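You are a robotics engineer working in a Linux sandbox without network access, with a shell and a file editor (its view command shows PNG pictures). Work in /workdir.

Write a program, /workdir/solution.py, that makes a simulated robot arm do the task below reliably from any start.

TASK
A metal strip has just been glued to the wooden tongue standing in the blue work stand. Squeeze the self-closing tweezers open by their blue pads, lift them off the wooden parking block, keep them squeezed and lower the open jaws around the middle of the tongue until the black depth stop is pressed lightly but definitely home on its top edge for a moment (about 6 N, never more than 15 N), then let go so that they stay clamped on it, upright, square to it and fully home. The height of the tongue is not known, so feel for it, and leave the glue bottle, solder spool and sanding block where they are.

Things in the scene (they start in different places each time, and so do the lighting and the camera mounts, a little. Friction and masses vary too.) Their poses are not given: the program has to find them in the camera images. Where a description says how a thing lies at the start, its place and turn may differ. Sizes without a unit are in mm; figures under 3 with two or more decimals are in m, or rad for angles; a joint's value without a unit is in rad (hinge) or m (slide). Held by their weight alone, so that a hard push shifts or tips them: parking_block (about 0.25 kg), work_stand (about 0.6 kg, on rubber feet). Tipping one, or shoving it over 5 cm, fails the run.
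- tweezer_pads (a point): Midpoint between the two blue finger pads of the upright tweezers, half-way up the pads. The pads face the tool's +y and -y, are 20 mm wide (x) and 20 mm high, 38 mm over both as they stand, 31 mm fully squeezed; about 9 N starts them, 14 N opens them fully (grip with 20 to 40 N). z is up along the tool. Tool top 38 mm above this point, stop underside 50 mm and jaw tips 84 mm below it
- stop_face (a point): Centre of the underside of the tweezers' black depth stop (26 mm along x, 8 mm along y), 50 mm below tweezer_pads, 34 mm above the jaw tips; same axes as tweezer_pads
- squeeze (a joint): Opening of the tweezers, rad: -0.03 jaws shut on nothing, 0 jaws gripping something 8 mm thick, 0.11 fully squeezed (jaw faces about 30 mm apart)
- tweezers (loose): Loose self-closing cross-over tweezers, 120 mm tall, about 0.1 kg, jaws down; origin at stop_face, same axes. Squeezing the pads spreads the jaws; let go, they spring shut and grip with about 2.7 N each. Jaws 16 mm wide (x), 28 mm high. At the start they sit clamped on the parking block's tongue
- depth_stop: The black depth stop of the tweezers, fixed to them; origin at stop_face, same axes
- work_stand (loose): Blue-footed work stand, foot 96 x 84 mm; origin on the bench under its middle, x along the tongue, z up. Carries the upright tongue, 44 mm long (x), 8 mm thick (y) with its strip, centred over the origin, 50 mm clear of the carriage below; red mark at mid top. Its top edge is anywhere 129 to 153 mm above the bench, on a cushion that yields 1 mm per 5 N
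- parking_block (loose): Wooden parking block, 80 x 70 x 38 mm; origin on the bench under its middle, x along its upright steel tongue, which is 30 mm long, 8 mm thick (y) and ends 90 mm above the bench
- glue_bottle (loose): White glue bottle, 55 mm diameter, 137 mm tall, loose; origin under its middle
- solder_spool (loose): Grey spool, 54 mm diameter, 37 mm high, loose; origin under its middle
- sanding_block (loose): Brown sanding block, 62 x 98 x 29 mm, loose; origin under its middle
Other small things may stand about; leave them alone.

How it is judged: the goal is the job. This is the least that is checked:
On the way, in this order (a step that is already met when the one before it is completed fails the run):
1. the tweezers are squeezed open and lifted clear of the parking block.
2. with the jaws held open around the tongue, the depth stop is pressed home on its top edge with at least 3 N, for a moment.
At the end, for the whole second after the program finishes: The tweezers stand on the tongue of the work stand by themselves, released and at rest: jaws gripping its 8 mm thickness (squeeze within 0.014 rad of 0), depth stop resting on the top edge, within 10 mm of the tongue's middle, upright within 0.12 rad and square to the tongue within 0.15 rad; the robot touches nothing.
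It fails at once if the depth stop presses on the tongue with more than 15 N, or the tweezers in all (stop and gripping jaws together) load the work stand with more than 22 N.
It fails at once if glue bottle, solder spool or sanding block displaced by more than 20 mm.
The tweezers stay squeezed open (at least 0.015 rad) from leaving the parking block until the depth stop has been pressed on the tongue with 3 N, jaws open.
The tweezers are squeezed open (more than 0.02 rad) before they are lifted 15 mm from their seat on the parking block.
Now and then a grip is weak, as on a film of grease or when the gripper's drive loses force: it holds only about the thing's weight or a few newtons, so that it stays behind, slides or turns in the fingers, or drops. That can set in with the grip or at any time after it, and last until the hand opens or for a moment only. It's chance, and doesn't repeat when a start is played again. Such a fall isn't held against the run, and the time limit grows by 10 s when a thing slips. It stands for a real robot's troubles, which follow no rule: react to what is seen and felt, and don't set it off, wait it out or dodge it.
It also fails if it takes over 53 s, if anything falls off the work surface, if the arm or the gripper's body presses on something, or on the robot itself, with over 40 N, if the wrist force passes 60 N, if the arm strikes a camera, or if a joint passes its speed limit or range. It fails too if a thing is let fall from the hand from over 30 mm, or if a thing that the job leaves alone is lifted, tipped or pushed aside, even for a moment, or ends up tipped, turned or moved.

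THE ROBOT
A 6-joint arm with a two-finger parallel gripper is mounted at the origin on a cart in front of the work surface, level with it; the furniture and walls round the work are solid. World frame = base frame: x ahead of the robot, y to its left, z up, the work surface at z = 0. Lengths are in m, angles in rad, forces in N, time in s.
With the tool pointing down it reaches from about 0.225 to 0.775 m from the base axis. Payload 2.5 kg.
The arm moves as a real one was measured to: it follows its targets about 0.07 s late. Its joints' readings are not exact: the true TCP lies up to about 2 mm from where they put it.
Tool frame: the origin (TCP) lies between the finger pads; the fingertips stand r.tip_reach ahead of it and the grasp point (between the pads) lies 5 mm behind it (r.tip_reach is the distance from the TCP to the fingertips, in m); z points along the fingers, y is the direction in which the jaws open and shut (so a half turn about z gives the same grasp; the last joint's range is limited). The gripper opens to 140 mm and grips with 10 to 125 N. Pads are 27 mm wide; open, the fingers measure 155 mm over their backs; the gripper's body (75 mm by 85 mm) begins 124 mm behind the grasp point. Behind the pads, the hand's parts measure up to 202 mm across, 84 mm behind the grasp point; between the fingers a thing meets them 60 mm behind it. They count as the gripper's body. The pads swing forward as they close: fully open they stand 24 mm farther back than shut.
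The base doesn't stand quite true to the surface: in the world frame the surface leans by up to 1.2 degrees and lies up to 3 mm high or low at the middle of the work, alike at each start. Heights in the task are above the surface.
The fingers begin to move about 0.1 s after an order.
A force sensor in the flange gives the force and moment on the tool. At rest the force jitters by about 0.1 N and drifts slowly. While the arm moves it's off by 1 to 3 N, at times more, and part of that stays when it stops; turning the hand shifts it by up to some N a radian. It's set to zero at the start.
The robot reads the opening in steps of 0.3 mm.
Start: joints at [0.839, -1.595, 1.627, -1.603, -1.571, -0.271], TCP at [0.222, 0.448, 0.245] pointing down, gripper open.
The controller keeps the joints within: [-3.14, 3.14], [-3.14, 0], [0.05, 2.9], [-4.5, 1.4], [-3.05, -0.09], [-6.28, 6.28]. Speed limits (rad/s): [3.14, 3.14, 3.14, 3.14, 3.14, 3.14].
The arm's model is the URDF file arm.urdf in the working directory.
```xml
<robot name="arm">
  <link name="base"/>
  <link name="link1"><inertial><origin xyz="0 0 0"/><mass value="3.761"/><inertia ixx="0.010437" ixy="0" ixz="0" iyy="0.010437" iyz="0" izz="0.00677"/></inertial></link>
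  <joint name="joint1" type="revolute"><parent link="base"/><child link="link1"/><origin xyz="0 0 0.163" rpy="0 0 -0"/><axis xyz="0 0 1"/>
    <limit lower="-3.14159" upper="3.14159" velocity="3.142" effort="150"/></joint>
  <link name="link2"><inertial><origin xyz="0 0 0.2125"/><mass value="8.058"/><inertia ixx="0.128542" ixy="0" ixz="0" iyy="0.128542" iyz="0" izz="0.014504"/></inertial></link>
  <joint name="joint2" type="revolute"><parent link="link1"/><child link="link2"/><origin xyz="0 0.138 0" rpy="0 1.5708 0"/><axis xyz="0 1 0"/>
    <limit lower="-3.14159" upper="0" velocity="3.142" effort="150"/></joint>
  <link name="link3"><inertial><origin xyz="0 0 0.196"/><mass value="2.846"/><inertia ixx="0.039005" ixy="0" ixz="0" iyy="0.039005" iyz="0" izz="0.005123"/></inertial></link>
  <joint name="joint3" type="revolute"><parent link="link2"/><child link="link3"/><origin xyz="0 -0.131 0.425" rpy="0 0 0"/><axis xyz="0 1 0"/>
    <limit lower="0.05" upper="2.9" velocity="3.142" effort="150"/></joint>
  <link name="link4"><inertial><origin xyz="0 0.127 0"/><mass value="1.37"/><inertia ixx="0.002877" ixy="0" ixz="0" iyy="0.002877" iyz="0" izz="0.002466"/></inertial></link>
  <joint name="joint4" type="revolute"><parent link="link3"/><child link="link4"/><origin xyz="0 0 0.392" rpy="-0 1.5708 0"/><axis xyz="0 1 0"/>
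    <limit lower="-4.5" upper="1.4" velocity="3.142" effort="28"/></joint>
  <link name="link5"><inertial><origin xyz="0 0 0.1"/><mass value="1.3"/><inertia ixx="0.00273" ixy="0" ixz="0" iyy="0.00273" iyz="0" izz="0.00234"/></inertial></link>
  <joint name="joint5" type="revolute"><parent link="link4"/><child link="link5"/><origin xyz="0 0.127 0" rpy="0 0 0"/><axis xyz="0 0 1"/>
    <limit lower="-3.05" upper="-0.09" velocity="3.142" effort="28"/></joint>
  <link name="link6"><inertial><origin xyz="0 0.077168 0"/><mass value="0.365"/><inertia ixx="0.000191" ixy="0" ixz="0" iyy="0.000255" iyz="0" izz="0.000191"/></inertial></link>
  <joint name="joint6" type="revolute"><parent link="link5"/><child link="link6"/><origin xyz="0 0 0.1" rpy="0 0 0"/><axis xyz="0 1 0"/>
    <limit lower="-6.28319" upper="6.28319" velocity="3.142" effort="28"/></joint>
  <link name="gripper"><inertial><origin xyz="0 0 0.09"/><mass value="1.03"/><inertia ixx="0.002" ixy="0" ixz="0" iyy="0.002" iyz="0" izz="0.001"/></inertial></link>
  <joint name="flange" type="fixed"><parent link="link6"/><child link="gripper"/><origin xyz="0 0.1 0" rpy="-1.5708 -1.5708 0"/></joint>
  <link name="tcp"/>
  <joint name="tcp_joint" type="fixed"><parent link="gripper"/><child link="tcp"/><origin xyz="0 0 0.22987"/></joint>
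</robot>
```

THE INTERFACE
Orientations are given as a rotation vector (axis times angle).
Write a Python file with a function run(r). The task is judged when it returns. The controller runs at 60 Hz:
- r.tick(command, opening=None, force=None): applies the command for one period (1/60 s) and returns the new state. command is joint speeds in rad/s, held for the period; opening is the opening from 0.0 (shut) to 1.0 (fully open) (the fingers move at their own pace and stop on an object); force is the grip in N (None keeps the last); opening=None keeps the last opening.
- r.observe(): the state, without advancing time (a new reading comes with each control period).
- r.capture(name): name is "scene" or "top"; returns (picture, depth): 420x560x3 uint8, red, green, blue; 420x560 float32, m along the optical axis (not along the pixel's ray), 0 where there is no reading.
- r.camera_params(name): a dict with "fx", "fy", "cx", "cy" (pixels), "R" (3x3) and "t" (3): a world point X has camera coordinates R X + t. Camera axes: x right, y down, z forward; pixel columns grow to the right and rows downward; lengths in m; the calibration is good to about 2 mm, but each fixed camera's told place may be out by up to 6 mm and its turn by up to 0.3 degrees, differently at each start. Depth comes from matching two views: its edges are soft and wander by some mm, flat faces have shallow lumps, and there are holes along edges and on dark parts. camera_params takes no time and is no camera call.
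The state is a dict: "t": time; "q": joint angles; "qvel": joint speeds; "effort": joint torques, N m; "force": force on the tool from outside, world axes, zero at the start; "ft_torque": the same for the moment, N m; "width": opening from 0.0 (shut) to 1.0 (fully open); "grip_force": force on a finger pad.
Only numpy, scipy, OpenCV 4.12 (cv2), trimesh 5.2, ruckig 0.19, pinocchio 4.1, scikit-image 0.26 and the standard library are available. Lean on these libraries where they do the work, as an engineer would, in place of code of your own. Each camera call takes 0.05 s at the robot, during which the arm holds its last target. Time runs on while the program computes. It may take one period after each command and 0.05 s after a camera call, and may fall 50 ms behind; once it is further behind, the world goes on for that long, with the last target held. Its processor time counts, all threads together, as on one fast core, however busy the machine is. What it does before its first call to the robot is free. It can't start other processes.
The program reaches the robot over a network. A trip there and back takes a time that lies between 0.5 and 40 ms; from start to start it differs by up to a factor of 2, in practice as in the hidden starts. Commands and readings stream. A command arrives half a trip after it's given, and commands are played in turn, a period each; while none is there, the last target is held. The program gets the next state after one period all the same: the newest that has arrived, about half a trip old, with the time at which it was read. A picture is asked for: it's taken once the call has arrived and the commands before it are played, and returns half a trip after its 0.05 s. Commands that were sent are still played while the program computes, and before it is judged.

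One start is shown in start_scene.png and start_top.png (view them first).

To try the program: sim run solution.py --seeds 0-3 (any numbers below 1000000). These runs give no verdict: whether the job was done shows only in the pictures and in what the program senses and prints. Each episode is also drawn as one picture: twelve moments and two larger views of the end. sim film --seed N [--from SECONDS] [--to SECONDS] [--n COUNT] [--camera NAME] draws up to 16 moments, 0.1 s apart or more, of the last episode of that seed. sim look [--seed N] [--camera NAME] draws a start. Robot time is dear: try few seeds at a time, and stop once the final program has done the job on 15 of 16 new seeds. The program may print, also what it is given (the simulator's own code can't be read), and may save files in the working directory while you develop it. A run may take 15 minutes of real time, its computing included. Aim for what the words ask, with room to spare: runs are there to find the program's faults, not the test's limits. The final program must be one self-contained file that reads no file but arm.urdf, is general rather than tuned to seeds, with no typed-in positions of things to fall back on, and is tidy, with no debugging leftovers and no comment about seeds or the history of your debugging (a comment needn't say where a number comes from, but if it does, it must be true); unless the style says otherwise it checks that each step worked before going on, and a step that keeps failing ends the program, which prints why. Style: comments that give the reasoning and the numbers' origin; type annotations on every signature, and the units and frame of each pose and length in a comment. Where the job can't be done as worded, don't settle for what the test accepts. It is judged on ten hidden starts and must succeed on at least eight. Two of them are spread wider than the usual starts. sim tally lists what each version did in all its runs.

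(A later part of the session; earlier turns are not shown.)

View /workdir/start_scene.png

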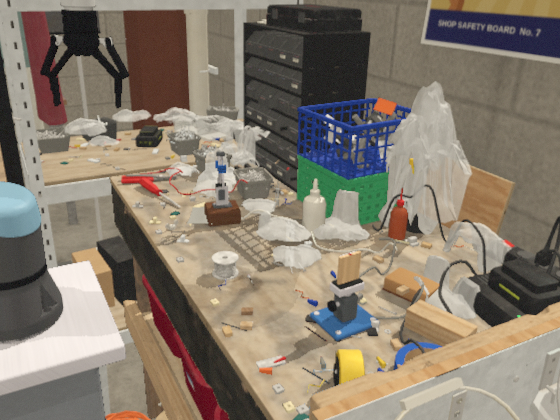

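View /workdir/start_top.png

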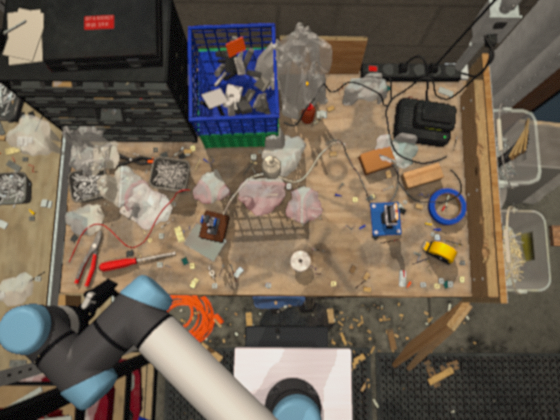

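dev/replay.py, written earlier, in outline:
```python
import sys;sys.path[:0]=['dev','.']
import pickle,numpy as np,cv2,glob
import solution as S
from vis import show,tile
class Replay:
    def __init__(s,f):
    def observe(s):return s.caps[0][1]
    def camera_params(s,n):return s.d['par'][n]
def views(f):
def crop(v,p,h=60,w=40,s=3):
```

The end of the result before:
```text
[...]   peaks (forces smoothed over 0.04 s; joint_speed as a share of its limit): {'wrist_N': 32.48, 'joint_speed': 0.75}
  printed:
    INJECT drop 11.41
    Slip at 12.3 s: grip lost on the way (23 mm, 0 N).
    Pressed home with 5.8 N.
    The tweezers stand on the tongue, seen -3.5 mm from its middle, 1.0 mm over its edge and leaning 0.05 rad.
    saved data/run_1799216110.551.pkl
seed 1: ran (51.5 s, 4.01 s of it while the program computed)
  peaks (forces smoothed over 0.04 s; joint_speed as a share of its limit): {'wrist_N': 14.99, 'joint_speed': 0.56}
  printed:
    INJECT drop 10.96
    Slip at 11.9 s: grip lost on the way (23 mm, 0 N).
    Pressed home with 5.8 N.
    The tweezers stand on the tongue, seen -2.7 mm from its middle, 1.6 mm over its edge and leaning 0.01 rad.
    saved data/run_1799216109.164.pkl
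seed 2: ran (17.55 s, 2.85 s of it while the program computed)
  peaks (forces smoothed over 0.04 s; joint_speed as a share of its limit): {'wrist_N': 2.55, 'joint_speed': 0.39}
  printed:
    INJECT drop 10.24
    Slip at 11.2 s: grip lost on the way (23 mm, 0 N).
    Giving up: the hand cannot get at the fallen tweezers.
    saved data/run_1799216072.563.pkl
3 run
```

```bash
cd /workdir; python3 - <<'E'
import sys;sys.path[:0]=['dev','.']
from replay import *
np.set_printoptions(precision=1,suppress=True,linewidth=220)
for f in('data/run_1799216110.551.pkl','data/run_1799216109.164.pkl'):
    r=Replay(f);arm=S.Arm(r);T=r.ticks
    F=np.array([e[1]['force'] for e in T]);from scipy.ndimage import median_filter
    d=np.linalg.norm(F-median_filter(F,(121,1)),axis=1);print(f)
    last=-99
    for i in range(len(T)):
        if (d[i]>7 and i-last>=4) or (i%60==0 and i>700):
            P=arm._pose_at(T[i][1]['q']);last=i
            print('*' if d[i]>7 else ' ',round(T[i][1]['t'],2),P[:3,3]*1e3,'tilt',round(np.degrees(np.arccos(-P[2,2]))),F[i],round(T[i][2]*140),round(T[i][1]['width']*140,1),round(T[i][1]['grip_force']))
E
sim film --seed 9 --from 13 --to 53 --n 16
```

```text
data/run_1799216110.551.pkl
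  14.97 [393.1 254.6 257.3] tilt 0 [ 6.  -5.6  0.5] 65 65.1 0
  17.23 [222.3 447.9 245.2] tilt 0 [-0.5  0.4 -0.7] 0 65.1 0
  18.23 [371.3 118.6 266.6] tilt 0 [-7.  -4.6 -0.2] 0 0.0 0
  19.23 [387.9  79.7  61.5] tilt 0 [-7.7 -1.1 -1.3] 0 0.0 0
  20.23 [388.7  79.6  33.7] tilt 0 [-8.6 -1.6 -0.4] 0 0.0 0
  21.23 [416.8  90.3  42.5] tilt 0 [-7.5 -1.8  0.4] 0 -0.0 0
  22.23 [432.9  96.4 180.3] tilt 0 [-7.8 -1.6 -0.2] 0 0.0 0
  23.23 [326.  275.2 257. ] tilt 0 [-5.7  0.8 -0. ] 0 -0.0 0
  25.47 [229.8 435.4 246. ] tilt 2 [-2.   1.8 -0.5] 56 32.7 0
  26.47 [440.7  98.7 268.8] tilt 45 [-6.1 -5.5 -6.5] 56 56.1 0
  27.47 [441.   98.5  48.3] tilt 45 [-6.4 -4.7 -6.6] 56 56.1 0
* 28.17 [441.3  98.4  26.7] tilt 45 [-9.6 -2.2  4.8] 56 56.1 6
* 28.23 [442.   98.3  25.3] tilt 45 [-20.6   1.7  24.2] 56 56.1 16
* 28.3 [442.   98.3  25.4] tilt 45 [-19.8   0.4  19.3] 56 56.1 13
* 28.37 [441.6  98.4  26.6] tilt 45 [-10.8  -3.9   1.4] 56 56.1 4
  28.47 [441.3  98.5  29.2] tilt 45 [-6.3 -4.5 -6.5] 56 56.1 0
  29.47 [441.4  98.4  29.9] tilt 45 [-6.5 -4.1 -4.5] 23 30.7 32
  30.47 [441.2  98.5 142.1] tilt 45 [-6.1 -4.9 -8.1] 23 30.4 32
  31.47 [441.7  98.8 268.8] tilt 44 [-7.3 -3.8 -7.8] 23 30.4 32
  32.47 [465.  106.6 268.8] tilt 33 [-0.1 -1.3 -4.4] 23 30.4 32
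  33.47 [493.6 116.2 268.7] tilt 37 [ 5.4 -6.1  3.1] 23 30.4 32
  34.47 [506.7 120.6 268.6] tilt 45 [  5.8 -10.7   5.3] 23 30.4 32
  35.74 [498.5 125.1 237.7] tilt 49 [  5.1 -11.3   5.5] 23 30.4 32
  36.74 [498.4 125.1 227.2] tilt 49 [  4.4 -10.    5.9] 23 30.4 32
  37.74 [498.4 125.1 215.2] tilt 49 [  4.7 -11.2   7.2] 23 30.4 32
  38.74 [498.3 125.2 203.2] tilt 49 [ 5.3 -9.9  6. ] 23 30.4 32
  39.74 [498.3 125.2 191.2] tilt 49 [ 5.5 -9.9  6.7] 23 30.4 32
  40.74 [498.3 125.3 182.7] tilt 49 [ 5.1 -9.6  6.6] 23 30.4 32
  41.74 [498.3 125.3 178.6] tilt 49 [ 5.3 -9.5  6. ] 23 30.4 32
  42.74 [498.5 125.2 175.2] tilt 49 [  5.8 -11.   10.6] 23 30.4 32
  43.74 [498.6 125.2 174.7] tilt 49 [  5.5 -10.8  12.4] 23 30.4 32
  44.74 [498.6 125.2 175.1] tilt 49 [  5.2 -11.1  10.7] 35 33.7 13
  45.74 [498.3 125.3 174.7] tilt 49 [  4.8 -10.9   7.2] 65 57.1 0
  46.74 [498.6 124.9 266.1] tilt 49 [  5.3 -10.8   7.1] 65 65.1 0
data/run_1799216109.164.pkl
  14.75 [433.   53.7 269. ] tilt 0 [-3.  -1.4 -1.1] 65 65.1 0
  15.75 [223.2 445.9 245.1] tilt 0 [-1.2  2.8 -0.6] 65 65.1 0
  18.29 [336.7 225.5 255. ] tilt 0 [ 1.9  1.4 -1. ] 56 56.1 0
  19.29 [ 506.5 -106.2  268.7] tilt 0 [3.1 3.9 0.6] 56 56.1 0
  20.29 [ 506.4 -106.    46.2] tilt 0 [ 2.2  3.8 -0.2] 56 56.1 0
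  21.29 [ 506.4 -105.9   16.3] tilt 0 [3.3 3.2 0.1] 47 54.8 0
* 21.57 [ 506.7 -106.    16.6] tilt 0 [2.4 4.6 8.8] 31 38.7 19
* 21.64 [ 507.1 -106.1   17. ] tilt 0 [ 2.4  5.7 16.4] 27 35.4 27
* 21.71 [ 507.3 -106.3   17.3] tilt 0 [ 1.3  3.9 15. ] 23 33.7 33
* 21.77 [ 507.3 -106.3   17.4] tilt 0 [ 1.9  3.8 14.4] 19 33.7 33
* 21.84 [ 507.3 -106.3   17.4] tilt 0 [ 1.5  4.2 14.5] 15 33.7 33
* 21.91 [ 507.3 -106.3   17.4] tilt 0 [ 1.8  3.9 14.3] 12 33.7 33
* 21.98 [ 507.3 -106.4   17.4] tilt 0 [ 1.8  4.1 14.5] 12 33.7 33
* 22.04 [ 507.3 -106.4   17.4] tilt 0 [ 2.1  4.3 14.5] 12 33.7 33
* 22.11 [ 507.3 -106.4   17.4] tilt 0 [ 1.9  4.1 14.4] 12 33.7 33
* 22.18 [ 507.3 -106.4   17.4] tilt 0 [ 2.   3.9 14. ] 12 33.7 33
  22.29 [ 506.5 -106.    19.1] tilt 0 [ 2.7  3.4 -1.8] 12 33.4 34
  23.48 [ 506.4 -105.9  269.2] tilt 0 [ 3.   3.6 -1.5] 12 33.4 34
  24.48 [ 488.4 -106.   269.2] tilt 0 [ 1.9 10.2 -1.8] 12 33.4 34
  25.48 [ 464.6 -106.   269.2] tilt 0 [-7.2 11.6 -1.1] 12 33.4 34
  26.48 [ 456.8 -106.3  216.8] tilt 0 [-9.3  9.6 -0. ] 12 33.4 34
  27.48 [ 456.4 -106.1   30.6] tilt 0 [-9.5  8.  -0.8] 12 33.4 34
  28.48 [ 456.4 -106.1   18.3] tilt 0 [-8.7  8.7  0.3] 56 56.1 0
  29.57 [ 456.4 -106.1  269.3] tilt 0 [-9.2  8.1  0.1] 56 56.1 0
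  30.57 [ 456.5 -106.   267.7] tilt 45 [-9.  11.4 -2.4] 56 56.1 0
  31.57 [ 456.5 -106.1   48.3] tilt 45 [-10.   10.5  -2.7] 56 56.1 0
  32.57 [ 456.4 -106.1   18.8] tilt 45 [-9.9 11.6 -2.9] 47 56.1 0
  33.57 [ 456.6 -106.3   19.2] tilt 45 [-11.5  11.9   2.9] 23 29.7 34
  34.57 [ 456.5 -106.   191.1] tilt 45 [-9.7 10.8 -3.4] 23 29.7 34
  35.57 [ 460.5 -108.8  269. ] tilt 41 [-10.2  11.8  -4.9] 23 29.7 34
  36.57 [ 506.4 -141.2  268.9] tilt 17 [-7.5 11.9 -1.9] 23 29.7 34
  37.57 [ 538.1 -163.6  268.7] tilt 45 [-7.5 10.5 -0.7] 23 29.7 34
  38.57 [ 537.4 -160.7  268.9] tilt 45 [-5.7 10.6 -0.4] 23 29.7 34
  39.92 [ 538.8 -162.3  244.3] tilt 50 [-7.  10.   0.2] 23 29.7 34
  40.92 [ 539.3 -162.8  232.5] tilt 52 [-7.9 10.5  0.2] 23 29.7 34
  41.92 [ 539.3 -162.7  220.5] tilt 52 [-8.2  9.8  0.3] 23 29.7 34
  42.92 [ 539.3 -162.6  208.5] tilt 52 [-8.8  9.4 -0.6] 23 29.7 34
  43.92 [ 539.3 -162.6  196.5] tilt 52 [-7.8  9.1  0.4] 23 29.7 34
  44.92 [ 539.3 -162.6  193.3] tilt 52 [-8.1  9.3 -1. ] 23 29.7 34
  45.92 [ 539.6 -162.6  189.6] tilt 52 [-8.4  9.7  4.2] 23 29.7 34
  46.92 [ 539.7 -162.6  189. ] tilt 52 [-9.4 10.   6. ] 23 29.7 34
  47.92 [ 539.6 -162.5  189.6] tilt 52 [-8.2  9.7  5.4] 35 33.7 8
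  48.92 [ 539.4 -162.5  189.4] tilt 52 [-7.9 10.2  0.8] 65 57.1 0
  49.92 [ 539.4 -163.1  281.4] tilt 52 [-8.1  9.3  1. ] 65 65.1 0
picture: /workdir/pics/part_1_9.png
```

View /workdir/pics/part_1_9.png

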